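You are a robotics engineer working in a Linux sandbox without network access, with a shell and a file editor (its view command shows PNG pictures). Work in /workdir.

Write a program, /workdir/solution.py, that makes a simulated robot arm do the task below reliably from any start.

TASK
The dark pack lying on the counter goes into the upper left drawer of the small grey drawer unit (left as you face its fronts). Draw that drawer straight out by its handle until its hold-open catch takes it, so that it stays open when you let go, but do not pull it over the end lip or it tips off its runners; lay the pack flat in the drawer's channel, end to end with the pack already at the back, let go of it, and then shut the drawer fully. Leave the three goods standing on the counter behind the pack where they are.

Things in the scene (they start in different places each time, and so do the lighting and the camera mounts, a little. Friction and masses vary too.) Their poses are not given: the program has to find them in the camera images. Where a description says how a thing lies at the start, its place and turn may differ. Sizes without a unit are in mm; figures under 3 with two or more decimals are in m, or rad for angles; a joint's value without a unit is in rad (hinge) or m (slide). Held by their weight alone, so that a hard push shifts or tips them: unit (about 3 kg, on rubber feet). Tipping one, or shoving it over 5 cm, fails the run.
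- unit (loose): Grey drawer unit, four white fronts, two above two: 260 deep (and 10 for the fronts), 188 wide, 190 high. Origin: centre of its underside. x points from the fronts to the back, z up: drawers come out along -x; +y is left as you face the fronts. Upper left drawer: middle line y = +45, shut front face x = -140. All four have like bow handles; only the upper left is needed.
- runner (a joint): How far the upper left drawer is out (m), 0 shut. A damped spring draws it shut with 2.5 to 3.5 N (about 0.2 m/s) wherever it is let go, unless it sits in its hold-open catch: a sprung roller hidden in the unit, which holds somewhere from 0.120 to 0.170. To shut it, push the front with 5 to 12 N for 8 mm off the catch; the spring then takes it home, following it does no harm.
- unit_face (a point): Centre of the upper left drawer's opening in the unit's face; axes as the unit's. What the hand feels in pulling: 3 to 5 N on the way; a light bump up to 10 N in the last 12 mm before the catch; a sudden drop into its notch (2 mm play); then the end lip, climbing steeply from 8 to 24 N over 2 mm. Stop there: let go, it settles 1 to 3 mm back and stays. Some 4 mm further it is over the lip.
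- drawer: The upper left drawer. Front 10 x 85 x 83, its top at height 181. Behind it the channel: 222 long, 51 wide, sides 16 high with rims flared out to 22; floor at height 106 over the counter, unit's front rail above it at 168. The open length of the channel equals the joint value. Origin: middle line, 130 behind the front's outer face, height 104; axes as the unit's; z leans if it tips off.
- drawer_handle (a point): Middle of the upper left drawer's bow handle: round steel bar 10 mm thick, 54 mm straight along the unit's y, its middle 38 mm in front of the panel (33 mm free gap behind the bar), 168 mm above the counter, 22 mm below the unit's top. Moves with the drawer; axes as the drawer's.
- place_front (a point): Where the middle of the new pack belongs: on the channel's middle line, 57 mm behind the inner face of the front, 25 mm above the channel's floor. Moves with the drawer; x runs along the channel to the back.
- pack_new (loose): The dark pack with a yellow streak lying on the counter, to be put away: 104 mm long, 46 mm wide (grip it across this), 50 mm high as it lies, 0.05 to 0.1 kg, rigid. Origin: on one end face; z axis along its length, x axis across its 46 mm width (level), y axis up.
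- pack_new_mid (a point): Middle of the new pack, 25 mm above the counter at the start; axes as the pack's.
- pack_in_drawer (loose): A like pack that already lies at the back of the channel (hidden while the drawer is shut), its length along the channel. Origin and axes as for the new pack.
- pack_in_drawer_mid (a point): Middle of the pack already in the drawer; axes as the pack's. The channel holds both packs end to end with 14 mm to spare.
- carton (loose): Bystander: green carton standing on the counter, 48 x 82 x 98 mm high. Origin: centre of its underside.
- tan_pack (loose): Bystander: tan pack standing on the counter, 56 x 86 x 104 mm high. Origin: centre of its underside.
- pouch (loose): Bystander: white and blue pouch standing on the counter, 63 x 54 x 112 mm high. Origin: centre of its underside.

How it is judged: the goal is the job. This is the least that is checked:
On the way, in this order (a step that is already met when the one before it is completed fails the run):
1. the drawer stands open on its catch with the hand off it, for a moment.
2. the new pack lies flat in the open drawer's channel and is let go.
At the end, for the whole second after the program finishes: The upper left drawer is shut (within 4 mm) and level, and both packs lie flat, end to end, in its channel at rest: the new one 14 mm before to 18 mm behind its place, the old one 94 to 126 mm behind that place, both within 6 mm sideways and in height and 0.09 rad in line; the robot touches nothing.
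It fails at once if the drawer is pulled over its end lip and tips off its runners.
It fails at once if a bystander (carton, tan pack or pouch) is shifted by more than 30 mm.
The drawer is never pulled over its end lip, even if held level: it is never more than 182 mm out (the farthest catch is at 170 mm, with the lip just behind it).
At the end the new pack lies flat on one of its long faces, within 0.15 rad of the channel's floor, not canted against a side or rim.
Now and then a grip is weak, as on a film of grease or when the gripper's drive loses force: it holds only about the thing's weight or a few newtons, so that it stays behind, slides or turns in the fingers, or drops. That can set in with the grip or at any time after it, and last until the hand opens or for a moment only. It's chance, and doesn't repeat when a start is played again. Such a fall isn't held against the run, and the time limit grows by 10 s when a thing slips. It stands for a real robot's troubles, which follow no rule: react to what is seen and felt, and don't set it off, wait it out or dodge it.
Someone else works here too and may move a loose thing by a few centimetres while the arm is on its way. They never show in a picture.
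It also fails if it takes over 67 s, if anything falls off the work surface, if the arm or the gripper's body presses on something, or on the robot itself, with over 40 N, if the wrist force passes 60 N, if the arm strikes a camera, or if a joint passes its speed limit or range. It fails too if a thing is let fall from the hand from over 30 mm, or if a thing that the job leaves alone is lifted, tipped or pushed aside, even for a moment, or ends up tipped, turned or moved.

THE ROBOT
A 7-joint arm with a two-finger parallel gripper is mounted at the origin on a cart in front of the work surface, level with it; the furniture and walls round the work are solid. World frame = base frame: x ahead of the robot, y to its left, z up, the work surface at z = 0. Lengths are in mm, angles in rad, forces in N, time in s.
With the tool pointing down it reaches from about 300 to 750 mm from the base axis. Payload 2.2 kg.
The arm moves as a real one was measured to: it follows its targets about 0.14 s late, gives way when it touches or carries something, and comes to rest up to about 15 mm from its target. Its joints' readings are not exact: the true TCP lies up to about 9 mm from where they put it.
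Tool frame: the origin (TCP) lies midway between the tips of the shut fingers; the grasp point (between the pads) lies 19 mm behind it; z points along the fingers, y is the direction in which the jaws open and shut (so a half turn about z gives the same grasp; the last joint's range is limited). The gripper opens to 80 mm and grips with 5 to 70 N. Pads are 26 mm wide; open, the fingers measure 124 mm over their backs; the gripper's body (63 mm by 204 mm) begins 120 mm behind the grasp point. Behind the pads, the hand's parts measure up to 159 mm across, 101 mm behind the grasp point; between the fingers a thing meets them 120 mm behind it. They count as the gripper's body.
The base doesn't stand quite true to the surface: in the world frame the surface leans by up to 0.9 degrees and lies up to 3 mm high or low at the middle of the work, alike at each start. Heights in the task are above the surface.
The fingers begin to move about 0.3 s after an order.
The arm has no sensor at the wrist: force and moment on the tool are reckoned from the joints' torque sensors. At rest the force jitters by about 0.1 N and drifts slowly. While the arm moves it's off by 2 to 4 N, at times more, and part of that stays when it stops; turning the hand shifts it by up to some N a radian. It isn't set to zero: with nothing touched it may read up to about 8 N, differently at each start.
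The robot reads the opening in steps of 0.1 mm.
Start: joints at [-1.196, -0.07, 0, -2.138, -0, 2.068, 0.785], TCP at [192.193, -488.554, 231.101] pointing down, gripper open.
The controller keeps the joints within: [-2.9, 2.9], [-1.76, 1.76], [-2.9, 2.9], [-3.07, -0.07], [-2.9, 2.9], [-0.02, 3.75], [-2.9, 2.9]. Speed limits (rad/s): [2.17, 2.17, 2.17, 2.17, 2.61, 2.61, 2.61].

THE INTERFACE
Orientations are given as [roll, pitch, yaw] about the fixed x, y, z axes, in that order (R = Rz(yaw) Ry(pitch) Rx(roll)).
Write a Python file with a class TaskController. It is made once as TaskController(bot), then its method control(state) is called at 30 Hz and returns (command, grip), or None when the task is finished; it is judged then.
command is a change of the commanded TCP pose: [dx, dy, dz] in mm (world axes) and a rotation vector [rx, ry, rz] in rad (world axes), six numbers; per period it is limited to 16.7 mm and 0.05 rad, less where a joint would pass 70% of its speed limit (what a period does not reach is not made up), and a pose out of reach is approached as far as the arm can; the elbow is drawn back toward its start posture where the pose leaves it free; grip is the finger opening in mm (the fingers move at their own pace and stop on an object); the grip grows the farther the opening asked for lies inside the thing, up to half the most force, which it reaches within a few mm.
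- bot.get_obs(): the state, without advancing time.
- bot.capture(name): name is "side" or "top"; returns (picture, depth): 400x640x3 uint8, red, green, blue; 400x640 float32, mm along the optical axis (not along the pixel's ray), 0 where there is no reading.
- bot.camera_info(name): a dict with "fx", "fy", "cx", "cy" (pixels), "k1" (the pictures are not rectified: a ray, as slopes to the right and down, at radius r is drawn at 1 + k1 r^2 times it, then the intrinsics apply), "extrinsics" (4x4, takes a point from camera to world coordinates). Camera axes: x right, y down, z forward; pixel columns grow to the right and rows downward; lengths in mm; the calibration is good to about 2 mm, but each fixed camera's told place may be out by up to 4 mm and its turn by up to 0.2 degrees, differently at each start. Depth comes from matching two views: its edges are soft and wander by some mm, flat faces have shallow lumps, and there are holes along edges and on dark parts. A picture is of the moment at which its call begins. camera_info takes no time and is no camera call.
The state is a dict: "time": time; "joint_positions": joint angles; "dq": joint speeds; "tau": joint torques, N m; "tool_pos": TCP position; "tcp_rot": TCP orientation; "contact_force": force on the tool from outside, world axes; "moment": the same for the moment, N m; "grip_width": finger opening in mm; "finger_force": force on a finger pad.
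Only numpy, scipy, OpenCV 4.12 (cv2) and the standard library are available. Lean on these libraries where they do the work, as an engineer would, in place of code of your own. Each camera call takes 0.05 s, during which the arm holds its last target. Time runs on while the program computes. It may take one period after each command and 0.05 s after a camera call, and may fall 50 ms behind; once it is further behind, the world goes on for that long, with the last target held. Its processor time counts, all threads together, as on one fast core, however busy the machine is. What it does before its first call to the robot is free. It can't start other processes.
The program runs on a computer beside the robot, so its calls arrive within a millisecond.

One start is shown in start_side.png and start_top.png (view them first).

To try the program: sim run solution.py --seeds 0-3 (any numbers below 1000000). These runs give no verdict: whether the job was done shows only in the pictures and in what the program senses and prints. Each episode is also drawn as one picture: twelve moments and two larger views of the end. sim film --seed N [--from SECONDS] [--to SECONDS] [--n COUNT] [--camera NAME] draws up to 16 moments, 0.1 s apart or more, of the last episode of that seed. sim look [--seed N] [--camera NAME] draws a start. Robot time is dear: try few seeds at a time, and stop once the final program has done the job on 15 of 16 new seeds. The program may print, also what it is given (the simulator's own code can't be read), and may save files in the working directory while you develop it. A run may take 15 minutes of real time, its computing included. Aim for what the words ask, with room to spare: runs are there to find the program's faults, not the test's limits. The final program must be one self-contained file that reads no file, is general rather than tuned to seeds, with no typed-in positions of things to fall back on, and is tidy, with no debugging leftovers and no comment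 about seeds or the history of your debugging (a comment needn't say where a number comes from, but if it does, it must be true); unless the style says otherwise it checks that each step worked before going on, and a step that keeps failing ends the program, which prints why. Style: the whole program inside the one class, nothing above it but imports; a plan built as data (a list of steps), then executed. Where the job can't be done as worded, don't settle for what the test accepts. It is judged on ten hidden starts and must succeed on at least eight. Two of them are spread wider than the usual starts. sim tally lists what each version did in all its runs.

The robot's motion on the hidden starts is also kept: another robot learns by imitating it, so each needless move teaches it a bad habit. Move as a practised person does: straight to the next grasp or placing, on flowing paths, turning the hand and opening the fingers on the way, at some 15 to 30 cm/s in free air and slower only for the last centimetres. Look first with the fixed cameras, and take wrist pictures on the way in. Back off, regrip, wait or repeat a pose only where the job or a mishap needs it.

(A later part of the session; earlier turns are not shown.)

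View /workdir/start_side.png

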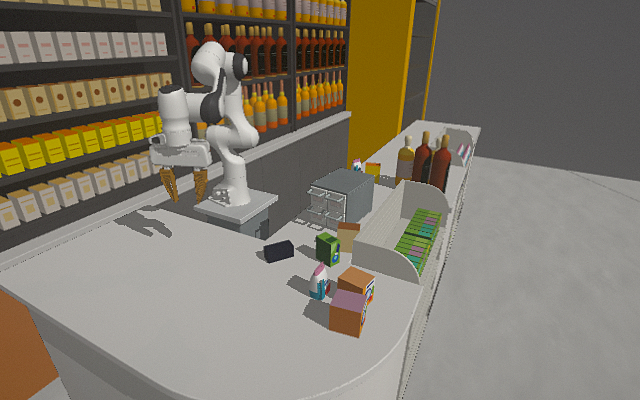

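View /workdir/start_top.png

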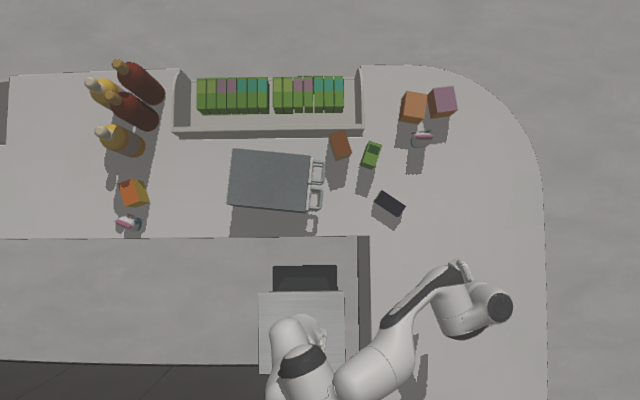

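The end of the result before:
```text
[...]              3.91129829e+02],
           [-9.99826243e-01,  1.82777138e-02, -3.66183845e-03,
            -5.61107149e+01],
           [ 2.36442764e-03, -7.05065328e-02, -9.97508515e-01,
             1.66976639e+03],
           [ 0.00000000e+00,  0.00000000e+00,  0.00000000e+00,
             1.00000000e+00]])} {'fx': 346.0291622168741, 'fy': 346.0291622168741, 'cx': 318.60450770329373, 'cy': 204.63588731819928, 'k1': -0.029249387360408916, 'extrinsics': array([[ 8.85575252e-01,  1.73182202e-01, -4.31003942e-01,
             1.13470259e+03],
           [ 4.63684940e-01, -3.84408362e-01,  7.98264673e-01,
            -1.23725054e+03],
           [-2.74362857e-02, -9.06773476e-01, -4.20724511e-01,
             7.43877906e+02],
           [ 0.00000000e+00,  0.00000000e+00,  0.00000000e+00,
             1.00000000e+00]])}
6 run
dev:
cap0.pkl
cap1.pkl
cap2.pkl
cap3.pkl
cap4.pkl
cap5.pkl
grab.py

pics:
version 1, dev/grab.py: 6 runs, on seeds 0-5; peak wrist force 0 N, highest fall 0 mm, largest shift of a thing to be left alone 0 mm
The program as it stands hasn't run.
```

```bash
cd /workdir; cat > dev/v.py <<'E'
import numpy as np,cv2,pickle
def load(k): return pickle.load(open(f'/workdir/dev/cap{k}.pkl','rb'))
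def cloud(dep,ci):
    v,u=np.mgrid[:400,:640]
    xd=(u-ci['cx'])/ci['fx'];yd=(v-ci['cy'])/ci['fy']
    x,y=xd.copy(),yd.copy()
    for _ in range(8):
        f=1+ci['k1']*(x*x+y*y);x=xd/f;y=yd/f
    P=np.stack([x*dep,y*dep,dep],-1);E=ci['extrinsics']
    return P@E[:3,:3].T+E[:3,3]
E
cd dev; python3 - <<'E'
from v import *
T=[];S=[]
for k in range(6):
    d=load(k)
    T.append(cv2.resize(d['top'][0][0][70:270,200:470,::-1],None,fx=2.4,fy=2.4,interpolation=cv2.INTER_CUBIC))
    S.append(cv2.resize(d['side'][0][0][150:320,230:410,::-1],None,fx=3.4,fy=3.4,interpolation=cv2.INTER_CUBIC))
cv2.imwrite('t.png',np.vstack([np.hstack(T[:3]),np.hstack(T[3:])]))
cv2.imwrite('s.png',np.vstack([np.hstack(S[:3]),np.hstack(S[3:])]))
d=load(3);o=[]
for n,sl in (('top',np.s_[110:250,210:420]),('side',np.s_[155:295,220:430])):
    im,dep=d[n][0];P=cloud(dep,d[n+'_i'])
    h=cv2.applyColorMap(np.clip((P[...,2]+20)/230*255,0,255).astype(np.uint8),cv2.COLORMAP_TURBO);h[dep==0]=0
    o.append(np.hstack([cv2.resize(a[sl],None,fx=4.5,fy=4.5,interpolation=cv2.INTER_NEAREST) for a in (im[...,::-1],h)]))
    print(n,np.nanstd(np.where(dep>0,dep-d[n][1][1],np.nan)[sl][(d[n][1][1]>0)[sl]]))
cv2.imwrite('d.png',np.vstack(o))
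E
```

View /workdir/dev/t.png

View /workdir/dev/s.png

View /workdir/dev/d.png

```text
top 7.535569
side 9.5601425
```

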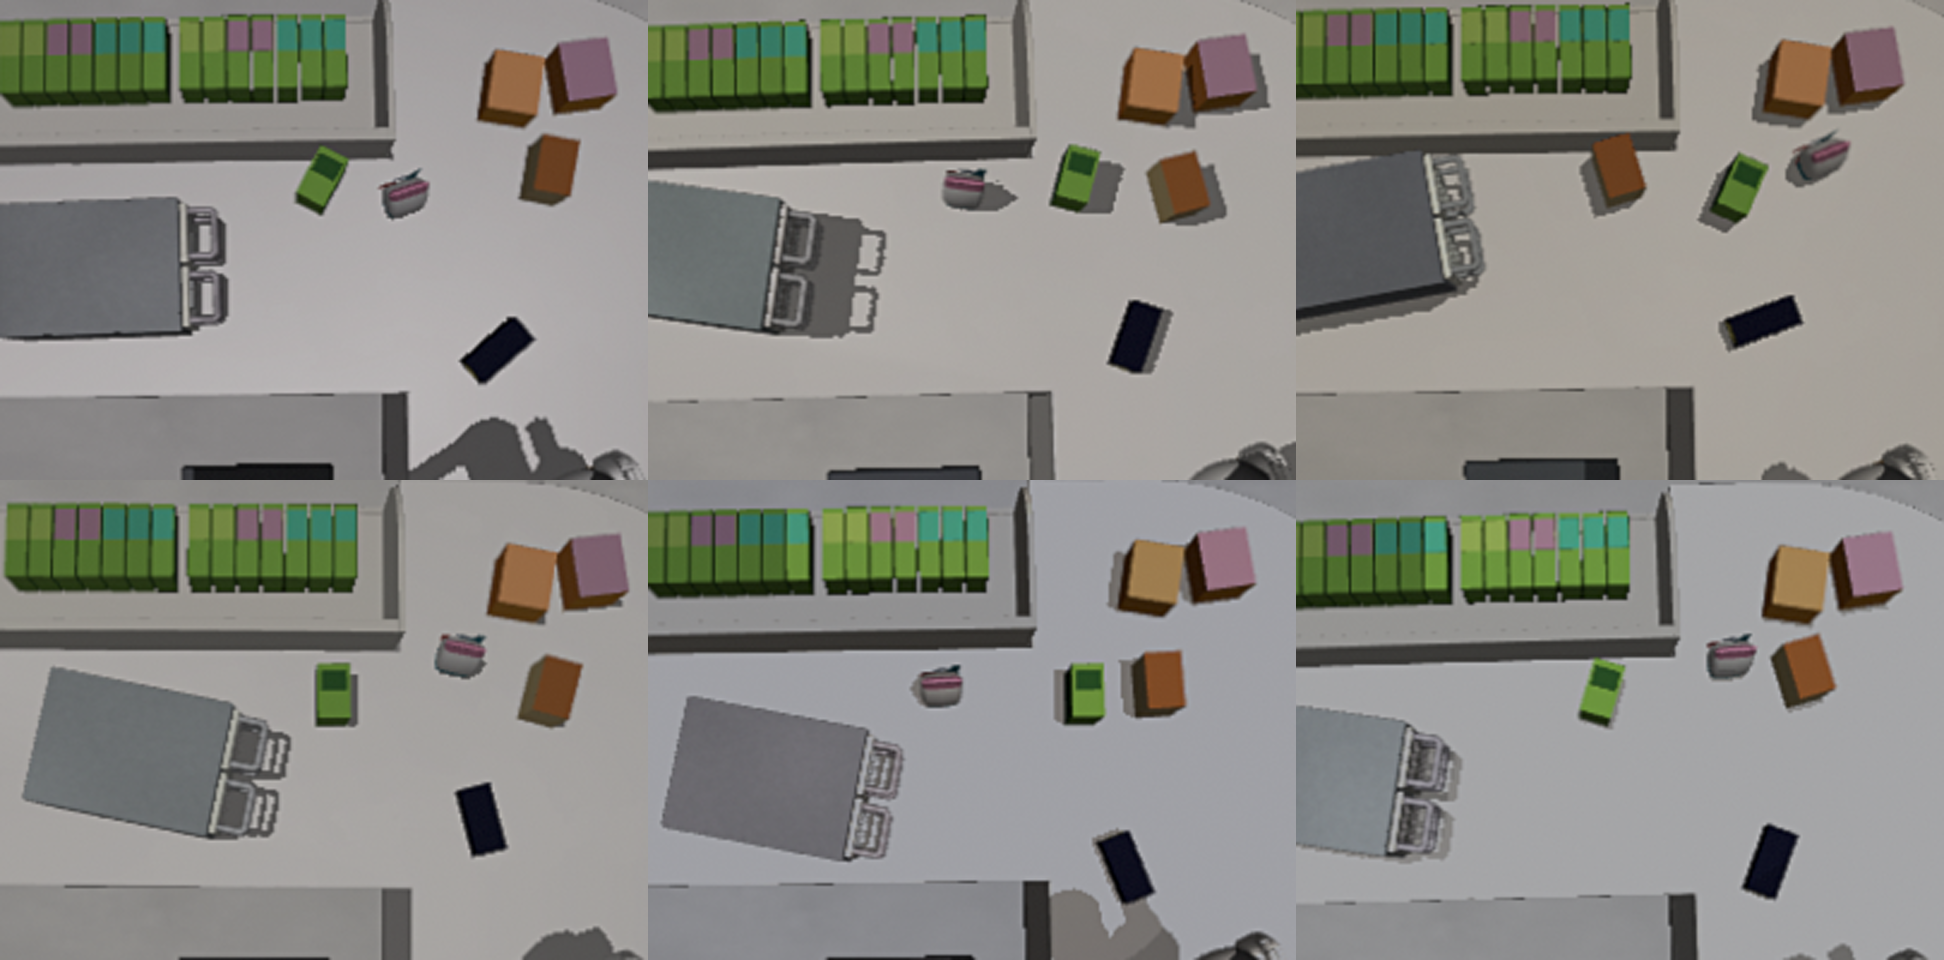

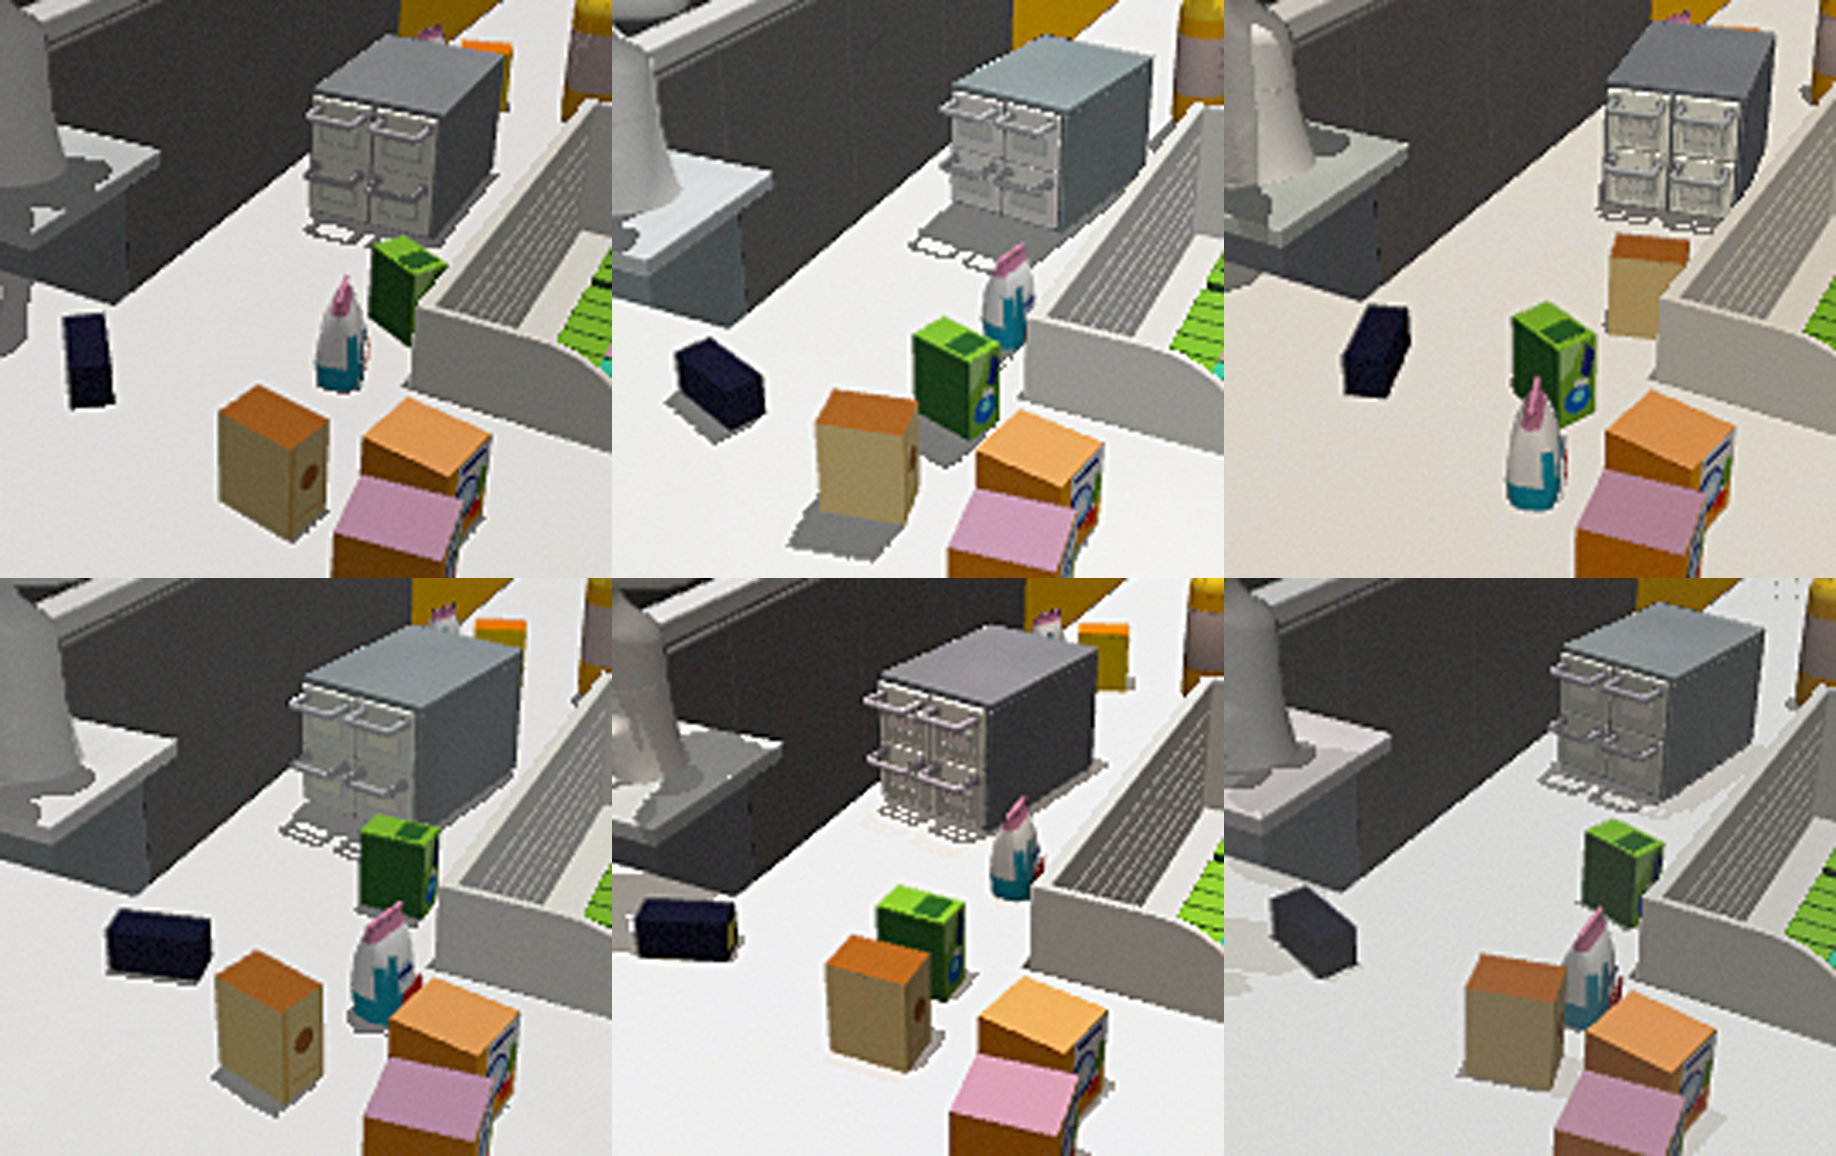

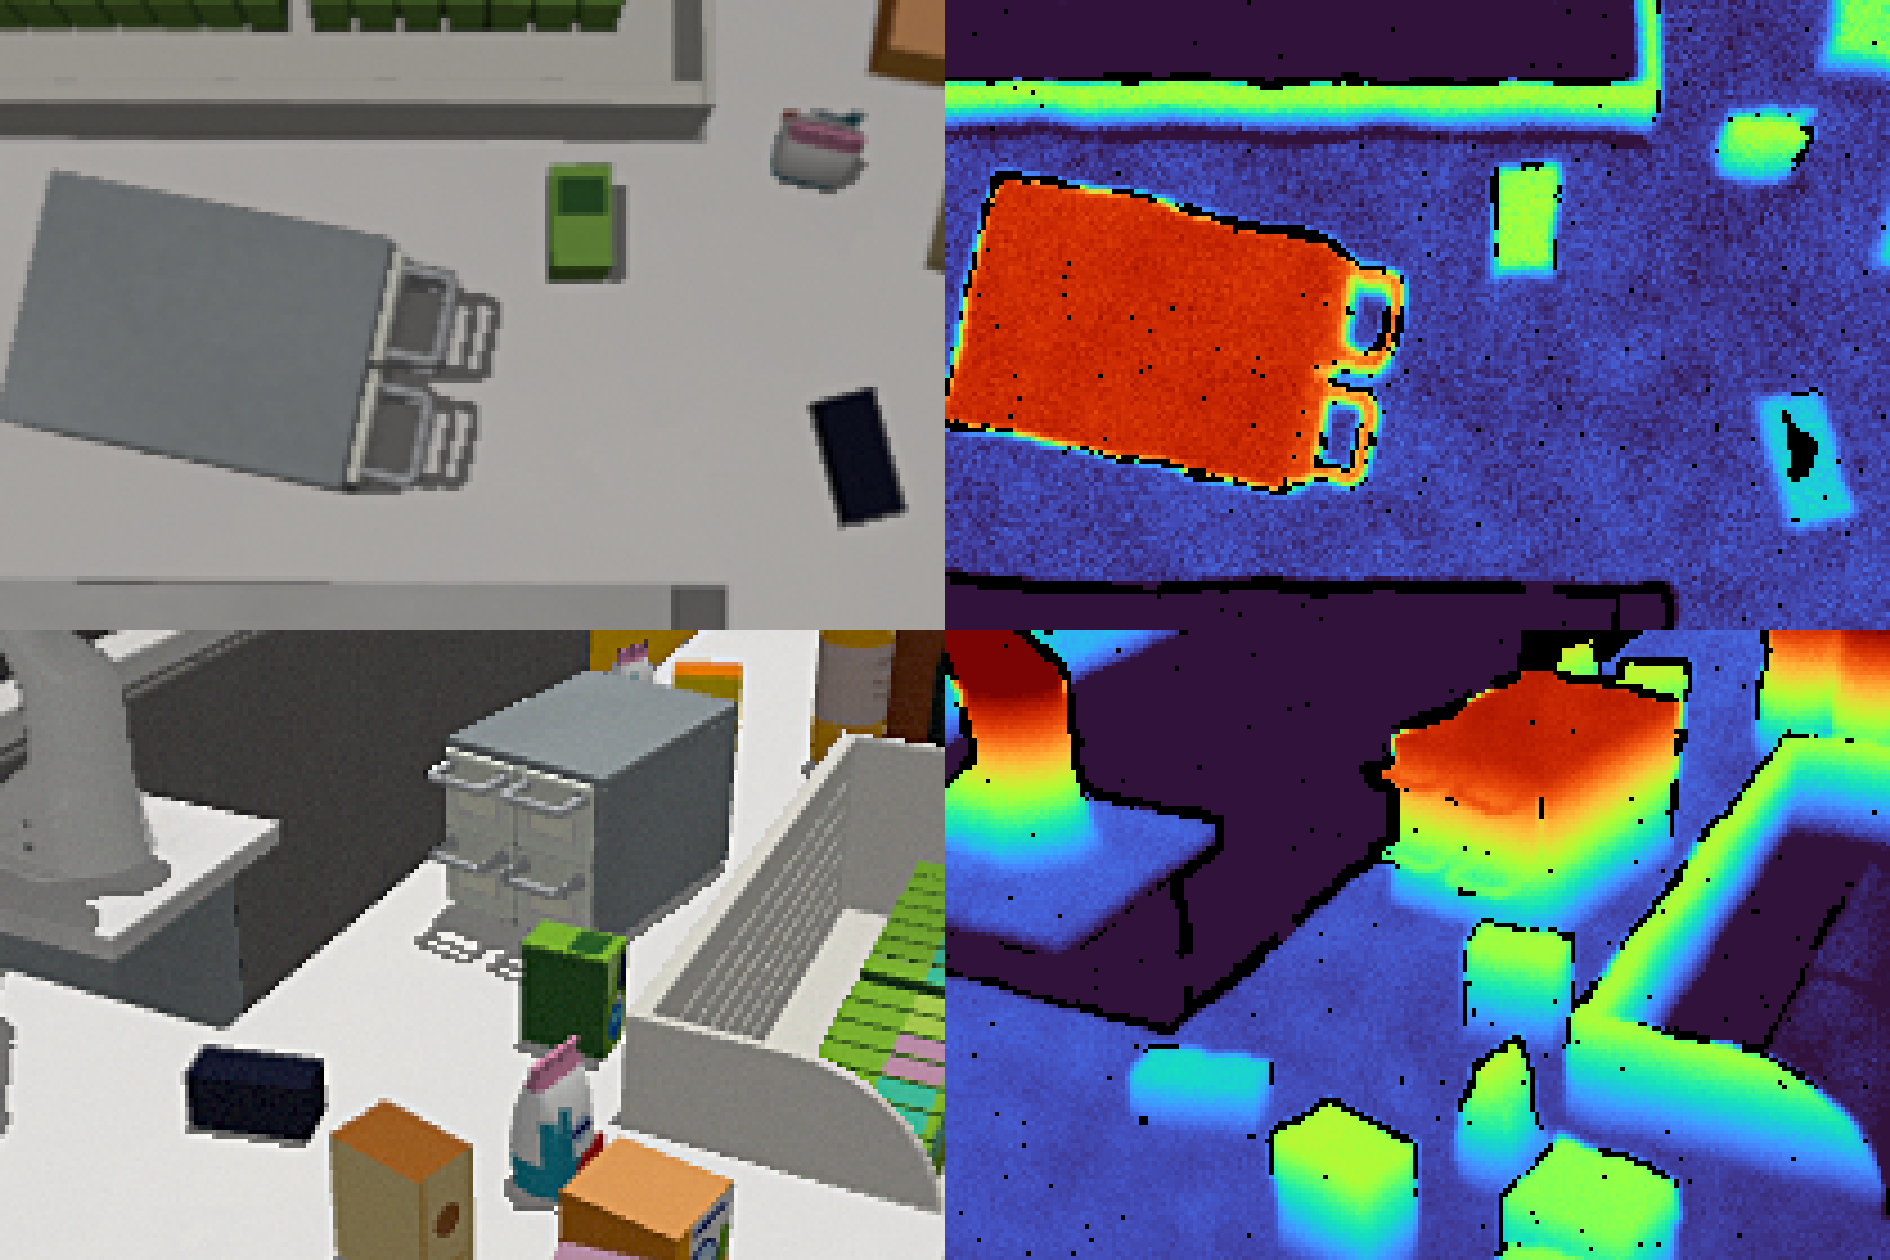

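```bash
cd /workdir; cat > dev/e1.py <<'E'
import numpy as np, pickle, os, cv2
from scipy.spatial.transform import Rotation as Rot
class TaskController:
    def __init__(s,bot):
        s.bot=bot; s.st=bot.get_obs(); s.p=s.st['tool_pos'].copy(); s.yaw=s.st['tcp_rot'][2]; s.g=80; s.log=[]; s.caps=[]
        s.gen=s.run()
    def cap(s):
        d={'obs':s.bot.get_obs()}
        for n in ("top","side"):
            d[n]=[s.bot.capture(n) for _ in range(2)]; d[n+"_i"]=s.bot.camera_info(n)
        s.caps.append(d)
    def mv(s,p,yaw,T,hold=1.0):
        p0=s.p.copy();y0=s.yaw;n=int(T*30)
        for i in range(1,n+1):
            u=i/n;u=u**3*(10-15*u+6*u*u)
            yield p0+(np.array(p)-p0)*u,y0+(yaw-y0)*u
        for i in range(int(hold*30)): yield s.p,s.yaw
    def run(s):
        s.cap()
        s.g=30
        yield from s.mv([400,-60,260],0,2.5); s.cap()
        yield from s.mv([400,-100,250],0,1.5); s.cap()
        yield from s.mv([400,-160,250],0,4,0.5)
        for k in range(6): yield from s.mv(s.p+[2,0,0],0,0.1,0.4)
        s.g=80
        yield from s.mv([380,-330,130],-1.57,2); s.cap()
        s.g=46
        yield from s.mv([400,-100,260],-1.57,2); s.cap()
        s.g=0
        yield from s.mv([400,-100,260],1.0,3); s.cap()
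    def control(s,st):
        s.st=st
        s.log.append(np.r_[st['time'],s.p,s.yaw,st['tool_pos'],st['tcp_rot'],st['contact_force'],st['grip_width'],st['joint_positions']])
        try: p,y=next(s.gen)
        except StopIteration:
            k=len([f for f in os.listdir('/workdir/dev') if f.startswith('e1_')])
            pickle.dump((np.array(s.log),s.caps),open('/workdir/dev/e1_%d.pkl'%k,'wb'));print(k);return None
        c=np.r_[p-s.p,0,0,y-s.yaw];s.p=np.array(p);s.yaw=y
        return c,s.g
E
sim run dev/e1.py --seeds 2-3; ls pics; cd dev; python3 - <<'E'
from v import *
np.set_printoptions(precision=2,suppress=True,linewidth=200)
L,C=pickle.load(open('e1_0.pkl','rb'))
for r in L[::7]: print('%.2f'%r[0],r[1:4],r[5:8]-r[1:4],np.array([(r[8]%6.2832)-3.1416,r[9],r[10]-r[4]])*1000,r[11:14],r[14],r[21].round(2))
T=[];S=[]
for d in C:
    T.append(cv2.resize(d['top'][0][0][110:310,250:460,::-1],None,fx=3,fy=3,interpolation=cv2.INTER_CUBIC))
    S.append(cv2.resize(d['side'][0][0][90:260,(150 if d is C[0] else 220):(300 if d is C[0] else 370),::-1],None,fx=4,fy=4,interpolation=cv2.INTER_CUBIC))
cv2.imwrite('t.png',np.vstack([np.hstack(T[:3]),np.hstack(T[3:])]))
cv2.imwrite('s.png',np.vstack([np.hstack(S[:3]),np.hstack(S[3:])]))
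E
```

View /workdir/dev/t.png

View /workdir/dev/s.png

```text
seed 2: ran (26.0 s)
  peaks (forces smoothed over 0.04 s; joint_speed as a share of its limit): {'wrist_N': 0.88, 'joint_speed': 0.55}; upsets: ['pack_new was moved 19 mm at 15.6 s']
  printed:
    1
seed 3: ran (26.07 s, 0.07 s of it while the program computed)
  peaks (forces smoothed over 0.04 s; joint_speed as a share of its limit): {'wrist_N': 0.88, 'joint_speed': 0.55}; upsets: ['pack_new was moved 25 mm at 1.1 s']
  printed:
    0
seed 2 drawn, picture: /workdir/pics/film_8_2.png
seed 3 drawn, picture: /workdir/pics/film_8_3.png
2 run
film_8_2.png
film_8_3.png
0.00 [ 192.18 -488.51  231.28] [0. 0. 0.] [ 0.02 -0.28  0.  ] [0.92 0.97 1.98] 80.497 0.79
0.43 [ 193.64 -485.5   231.48] [-1.44 -3.   -0.21] [-0.01 -0.27 -8.35] [0.66 1.07 2.05] 80.497 0.78
0.67 [ 202.2  -467.86  232.66] [ -5.64 -16.81  -3.4 ] [ -0.5    4.11 -44.46] [ 0.34 -0.55 -0.7 ] 68.074 0.78
0.90 [ 220.79 -429.53  235.23] [ -8.86 -34.46  -8.46] [ -2.31  12.98 -80.74] [-0.08 -0.82 -1.41] 44.844 0.76
1.13 [ 248.8  -371.76  239.1 ] [-11.62 -47.92  -8.14] [  -8.21   14.46 -110.33] [ 1.12 -0.39  0.09] 30.3 0.71
1.37 [ 283.14 -300.96  243.85] [-11.81 -52.2   -6.39] [  -6.41   16.58 -130.01] [-0.11  0.34  0.6 ] 29.997 0.65
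1.60 [ 319.25 -226.51  248.84] [-11.33 -49.47  -5.31] [  -5.6    16.08 -134.86] [ 0.21 -1.93 -0.08] 29.997 0.6
1.83 [ 352.2  -158.57  253.39] [-10.39 -41.93  -4.61] [  -8.24   12.15 -123.48] [-0.66  0.29 -0.45] 29.997 0.56
2.07 [ 377.75 -105.88  256.92] [ -8.45 -31.4   -5.2 ] [-11.98   7.89 -97.94] [-0.08 -0.21  0.03] 29.997 0.55
2.30 [393.4  -73.61 259.09] [ -9.38 -19.33  -7.28] [-16.65   8.2  -64.82] [-1.83  0.46  0.17] 29.997 0.54
2.53 [399.44 -61.15 259.92] [-6.86 -8.35 -4.01] [-19.49  -0.06 -33.77] [-1.71  0.49  0.38] 29.997 0.53
2.77 [400. -60. 260.] [-4.96 -1.13 -2.53] [-15.44  -4.08 -16.13] [-1.69 -0.28 -0.53] 29.997 0.53
3.00 [400. -60. 260.] [-4.69  0.58 -2.51] [ -2.63  -5.9  -14.29] [-0.76 -1.11 -0.46] 29.997 0.53
3.23 [400. -60. 260.] [-4.78  1.43 -2.69] [ 3.97 -5.72 -8.43] [-0.39 -1.2   0.03] 29.997 0.53
3.47 [400. -60. 260.] [-5.    1.53 -2.64] [ 6.08 -5.29 -0.82] [-1.28 -1.18 -0.26] 29.997 0.53
3.70 [400. -60. 260.] [-5.22  1.48 -2.59] [ 7.76 -4.92  5.98] [-2.48 -1.25 -0.88] 29.997 0.53
4.13 [400.   -61.18 259.71] [-5.47  2.52 -2.41] [ 8.76 -4.07  9.05] [-2.42  0.04  0.11] 29.997 0.54
4.37 [400.   -67.12 258.22] [-6.14  5.79 -1.27] [ 8.72 -2.51  9.09] [-2.83 -0.13  0.91] 29.997 0.54
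4.60 [400.   -77.51 255.62] [-6.33  8.29 -0.26] [ 7.92 -1.93  2.  ] [-0.82  0.77  1.54] 29.997 0.54
4.83 [400.   -88.81 252.8 ] [-6.24  8.71 -0.39] [  6.71  -1.31 -10.93] [-1.59  2.93  1.89] 29.997 0.54
5.07 [400.   -96.94 250.76] [-6.3   7.03 -1.43] [  6.73  -0.58 -18.26] [0.95 0.26 0.52] 29.997 0.53
5.30 [400.   -99.89 250.03] [-6.33  4.23 -2.42] [  7.74  -0.02 -19.29] [-1.04  2.02 -0.54] 29.997 0.53
5.53 [ 400. -100.  250.] [-6.14  3.43 -2.66] [  8.16   0.18 -18.22] [-0.48  1.12 -0.24] 29.997 0.53
5.77 [ 400. -100.  250.] [-6.04  3.7  -2.55] [  8.32  -0.05 -15.86] [0.36 0.97 0.21] 29.997 0.53
6.00 [ 400. -100.  250.] [-6.06  3.64 -2.49] [  8.59  -0.2  -14.47] [ 0.33  1.12 -0.26] 29.997 0.53
6.23 [ 400. -100.  250.] [-6.06  3.61 -2.44] [  8.86  -0.36 -13.17] [0.2  1.53 0.37] 29.997 0.53
6.67 [ 400. -100.  250.] [-6.06  3.64 -2.4 ] [  9.34  -0.54 -11.62] [0.37 1.96 1.25] 29.997 0.53
6.90 [ 400.   -100.23  250.  ] [-6.1   3.76 -2.41] [  9.29  -0.47 -10.95] [-0.17  2.07  0.99] 29.997 0.53
7.13 [ 400.   -101.15  250.  ] [-6.2   4.25 -2.44] [  9.35  -0.46 -10.61] [-0.55  0.77  0.72] 29.997 0.53
7.37 [ 400.  -103.1  250. ] [-6.28  4.91 -2.45] [  9.13  -0.51 -11.64] [-1.08  0.59  0.36] 29.997 0.53
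7.60 [ 400.   -106.21  250.  ] [-6.29  5.67 -2.43] [  8.68  -0.52 -14.48] [-0.58 -0.16  0.35] 29.997 0.53
7.83 [ 400.   -110.46  250.  ] [-6.24  6.63 -2.41] [  8.25  -0.53 -17.63] [-0.36  1.21 -0.38] 29.997 0.52
8.07 [ 400.  -115.7  250. ] [-6.09  7.79 -2.41] [  8.7   -0.78 -17.56] [-1.59  0.56  0.62] 29.997 0.52
8.30 [ 400.   -121.69  250.  ] [-5.85  9.08 -2.41] [  9.41  -1.1  -16.65] [-1.1   0.3  -0.07] 29.997 0.51
8.53 [ 400.   -128.13  250.  ] [-5.5  10.42 -2.42] [ 10.3   -1.46 -15.47] [-2.    0.96 -1.38] 29.997 0.5
8.77 [ 400.   -134.67  250.  ] [-5.03 11.74 -2.41] [ 11.32  -1.89 -14.1 ] [-1.41  2.01 -0.27] 29.997 0.49
9.00 [ 400.   -140.95  250.  ] [-4.5  12.95 -2.42] [ 12.39  -2.25 -12.63] [-0.37  1.22 -0.31] 29.997 0.48
9.23 [ 400.   -146.66  250.  ] [-4.06 13.51 -2.41] [ 13.13  -2.53 -11.71] [-2.26  0.84  0.88] 29.997 0.47
9.47 [ 400.  -151.5  250. ] [-3.94 12.98 -2.41] [ 13.38  -2.61 -11.76] [-2.36  0.74 -0.16] 29.997 0.46
9.70 [ 400.   -155.26  250.  ] [-3.81 12.4  -2.41] [ 13.49  -2.59 -11.79] [-1.46  0.88  0.94] 29.997 0.45
9.93 [ 400.   -157.87  250.  ] [-3.68 11.82 -2.42] [ 13.57  -2.52 -11.82] [-1.72  0.82  1.37] 29.997 0.44
10.17 [ 400.   -159.36  250.  ] [-3.63 11.11 -2.42] [ 13.5   -2.39 -11.8 ] [-1.05  1.16  1.03] 29.997 0.44
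10.40 [ 400.   -159.93  250.  ] [-3.68 10.34 -2.43] [ 13.49  -2.29 -11.88] [-1.82  0.71 -0.68] 29.997 0.43
10.63 [ 400. -160.  250.] [-3.78  9.72 -2.43] [ 13.49  -2.27 -11.91] [-2.43  1.03 -0.25] 29.997 0.43
10.87 [ 400. -160.  250.] [-3.93  9.31 -2.42] [ 13.49  -2.3  -11.96] [-1.85  0.81  0.05] 29.997 0.43
11.10 [ 400. -160.  250.] [-4.07  8.93 -2.42] [ 13.49  -2.31 -12.02] [-1.62  0.99 -0.18] 29.997 0.43
11.33 [ 402. -160.  250.] [-5.13  8.45 -2.22] [ 13.06  -3.   -11.98] [-1.73  0.77 -1.33] 29.997 0.43
11.57 [ 402. -160.  250.] [-4.35  8.21 -2.47] [ 12.79  -2.04 -11.74] [-2.66  1.11 -1.49] 29.997 0.43
11.80 [ 404. -160.  250.] [-5.5   8.01 -2.32] [ 11.72  -2.26 -11.28] [-2.55  0.48 -1.18] 29.997 0.43
12.03 [ 404. -160.  250.] [-4.55  7.82 -2.41] [ 11.06  -1.5  -10.71] [-2.01  1.23 -1.17] 29.997 0.43
12.27 [ 406. -160.  250.] [-5.95  7.59 -2.36] [ 10.32  -1.54 -10.59] [-1.11  0.57 -0.71] 29.997 0.43
12.50 [ 406. -160.  250.] [-4.78  7.45 -2.37] [ 9.64 -1.03 -9.73] [-2.17  0.48 -0.61] 29.997 0.43
12.73 [ 408. -160.  250.] [-6.36  7.24 -2.41] [ 9.18 -0.86 -9.74] [-2.37  0.23 -0.86] 29.997 0.43
12.97 [ 408. -160.  250.] [-4.99  7.15 -2.33] [ 8.49 -0.67 -8.68] [-2.05  0.93 -1.  ] 29.997 0.43
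13.20 [ 410. -160.  250.] [-6.69  6.95 -2.47] [ 8.27 -0.22 -8.79] [-2.38  1.28 -0.8 ] 29.997 0.43
13.43 [ 410. -160.  250.] [-5.23  6.86 -2.29] [ 7.54 -0.38 -7.65] [-1.71  0.97 -1.13] 29.997 0.43
13.67 [ 411.58 -160.    250.  ] [-6.49  6.7  -2.49] [ 7.47  0.24 -7.69] [-1.28  1.71 -1.05] 29.997 0.43
13.90 [ 412. -160.  250.] [-5.48  6.61 -2.26] [ 6.75 -0.12 -6.6 ] [-2.37  1.36 -0.34] 29.997 0.43
14.13 [ 412.   -160.01  249.99] [-5.04  6.48 -2.48] [ 6.77  0.55 -6.43] [-2.19  1.87 -0.07] 29.997 0.43
14.37 [ 411.39 -163.27  247.69] [-4.51  8.89 -0.31] [ 6.59  0.3  21.79] [-1.44  1.17 -0.34] 29.997 0.43
14.60 [ 408.69 -177.6   237.58] [-2.27 14.78  6.8 ] [  5.8   -1.23 100.66] [-1.72  1.76 -0.03] 45.753 0.47
14.83 [ 403.63 -204.47  218.61] [ 1.94 21.4  14.82] [  5.01  -1.76 170.81] [-1.14  0.69  1.22] 68.983 0.6
15.07 [ 397.   -239.69  193.75] [ 4.29 25.6  18.12] [  4.33  -1.07 215.16] [0.45 0.24 0.56] 79.891 0.82
15.30 [ 390.16 -276.04  168.09] [ 3.82 25.67 17.19] [  4.55   0.25 218.76] [-0.22  0.82 -0.65] 79.992 1.07
15.53 [ 384.54 -305.9   147.01] [-0.19 22.97 11.23] [  3.55   1.87 181.13] [ 0.22 -1.43 -0.21] 79.992 1.32
15.77 [ 381.14 -323.97  134.26] [-3.21 17.01  5.23] [  0.28   2.92 116.16] [ 1.6   0.09 -0.48] 79.992 1.5
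16.00 [ 380.04 -329.8   130.14] [-3.78  9.74  0.27] [-3.04  3.09 51.2 ] [ 1.42 -0.38 -0.79] 79.992 1.6
16.23 [ 380. -330.  130.] [-3.48  6.97 -1.27] [-4.09  3.1  23.42] [ 0.44 -0.54  1.38] 79.992 1.62
16.47 [ 380. -330.  130.] [-3.23  6.6  -0.92] [-3.49  2.54 20.01] [ 0.14 -0.74  1.19] 79.992 1.63
16.70 [ 380. -330.  130.] [-3.6   6.18 -0.93] [-3.51  2.55 18.87] [-0.31 -0.45  0.34] 79.992 1.63
16.93 [ 380. -330.  130.] [-3.85  5.87 -0.92] [-3.49  2.52 18.08] [-1.06 -0.25  0.03] 79.992 1.63
17.37 [ 380.01 -329.92  130.05] [-3.87  5.8  -0.98] [-3.57  2.49 18.12] [-0.79  0.12  0.39] 79.992 1.63
17.60 [ 380.53 -323.88  133.46] [-3.75  0.5  -4.38] [-3.59  2.43 18.35] [ 0.25 -0.53  0.38] 79.992 1.63
17.83 [ 382.44 -301.97  145.84] [ -0.21 -14.78 -16.07] [-3.63  2.04 16.87] [ 1.95 -0.23 -0.15] 61.004000000000005 1.65
18.07 [ 385.78 -263.52  167.58] [  4.19 -31.66 -23.64] [-9.64  5.27 14.8 ] [ 1.73 -1.87 -1.33] 46.258 1.69
18.30 [ 390. -215.  195.] [  6.38 -37.97 -23.45] [-14.66   2.15  16.58] [ 2.91  0.28 -1.24] 45.955000000000005 1.77
18.53 [ 394.22 -166.48  222.42] [  6.75 -33.83 -20.01] [-14.26   0.26  18.05] [ 1.14 -0.33 -0.21] 45.955000000000005 1.86
18.77 [ 397.56 -128.03  244.16] [  5.86 -25.76 -14.61] [-12.04  -3.3   18.41] [ 1.08  0.67 -0.54] 45.955000000000005 1.94
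19.00 [ 399.47 -106.12  256.54] [  4.45 -15.89  -9.75] [-9.18 -7.52 18.29] [-0.08 -1.22 -0.81] 45.955000000000005 2.0
19.23 [ 399.99 -100.08  259.95] [ 3.67 -8.06 -6.16] [ -7.47 -10.33  17.84] [-0.15 -1.17  1.11] 45.955000000000005 2.02
19.47 [ 400. -100.  260.] [ 4.05 -5.13 -5.56] [-6.98 -9.58 16.79] [ 0.83 -1.43  0.77] 45.955000000000005 2.03
19.70 [ 400. -100.  260.] [ 4.22 -4.5  -5.19] [-4.85 -4.67 14.95] [ 1.35 -1.06  0.96] 45.955000000000005 2.04
19.93 [ 400. -100.  260.] [ 4.56 -3.23 -4.85] [-2.83  0.13 13.76] [1.81 0.48 1.41] 45.955000000000005 2.04
20.17 [ 400. -100.  260.] [ 4.88 -2.01 -4.57] [-1.08  4.46 12.75] [ 0.79 -0.38  0.77] 45.955000000000005 2.04
20.60 [ 400. -100.  260.] [ 5.21 -0.71 -4.27] [ 0.82  9.47 10.83] [-0.05 -0.31 -0.62] 45.955000000000005 2.05
20.83 [ 400. -100.  260.] [ 5.41  0.09 -4.11] [  1.73  11.63 -15.63] [-0.18 -0.51 -0.97] 44.844 2.05
21.07 [ 400. -100.  260.] [ 5.57  1.02 -3.84] [  1.45   8.59 -76.66] [ 1.04 -1.09 -0.22] 23.634 2.02
21.30 [ 400. -100.  260.] [ 5.42  0.83 -3.45] [   2.64    7.67 -131.67] [ 2.06 -0.75  1.91] 1.919 1.9
21.53 [ 400. -100.  260.] [ 5.19  0.36 -3.12] [   4.35    6.66 -182.16] [ 0.89 -0.16  0.14] 0.505 1.69
21.77 [ 400. -100.  260.] [ 5.06  0.15 -3.06] [   5.87    5.12 -220.61] [ 0.56 -0.22  0.77] 0.505 1.41
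22.00 [ 400. -100.  260.] [ 5.01  0.03 -3.4 ] [   7.07    3.51 -248.96] [ 0.35  0.51 -0.75] 0.505 1.09
22.23 [ 400. -100.  260.] [ 5.    0.02 -4.1 ] [   7.64    2.14 -268.85] [-0.78 -0.11  0.81] 0.505 0.76
22.47 [ 400. -100.  260.] [ 5.    0.03 -5.06] [   8.09    1.08 -256.7 ] [-1.93 -0.59 -0.12] 0.505 0.43
22.70 [ 400. -100.  260.] [ 5.05  0.17 -6.01] [   8.88   -0.03 -218.62] [-2.01  1.65  0.72] 0.505 0.13
22.93 [ 400. -100.  260.] [ 5.12  0.43 -6.64] [   9.37   -1.39 -168.33] [ 0.06 -1.11  0.11] 0.505 -0.09
23.17 [ 400. -100.  260.] [ 5.18  0.66 -6.77] [   9.29   -2.72 -116.27] [-2.86 -0.07 -0.37] 0.505 -0.24
23.40 [ 400. -100.  260.] [ 5.18  0.66 -6.78] [  9.08  -3.35 -74.31] [-1.96 -2.38 -0.79] 0.505 -0.31
23.63 [ 400. -100.  260.] [ 5.33  1.22 -6.72] [  8.63  -2.97 -55.67] [-1.33 -1.   -0.39] 0.505 -0.33
23.87 [ 400. -100.  260.] [ 5.72  2.54 -6.4 ] [  6.55   0.08 -49.74] [-3.14 -0.59  1.  ] 0.505 -0.33
24.10 [ 400. -100.  260.] [ 5.43  0.97 -5.91] [  3.3    5.04 -47.92] [-1.83 -0.37  0.31] 0.505 -0.34
24.33 [ 400. -100.  260.] [ 5.11 -0.67 -5.46] [  0.26   9.88 -46.74] [-3.56  1.19  0.52] 0.505 -0.34
```

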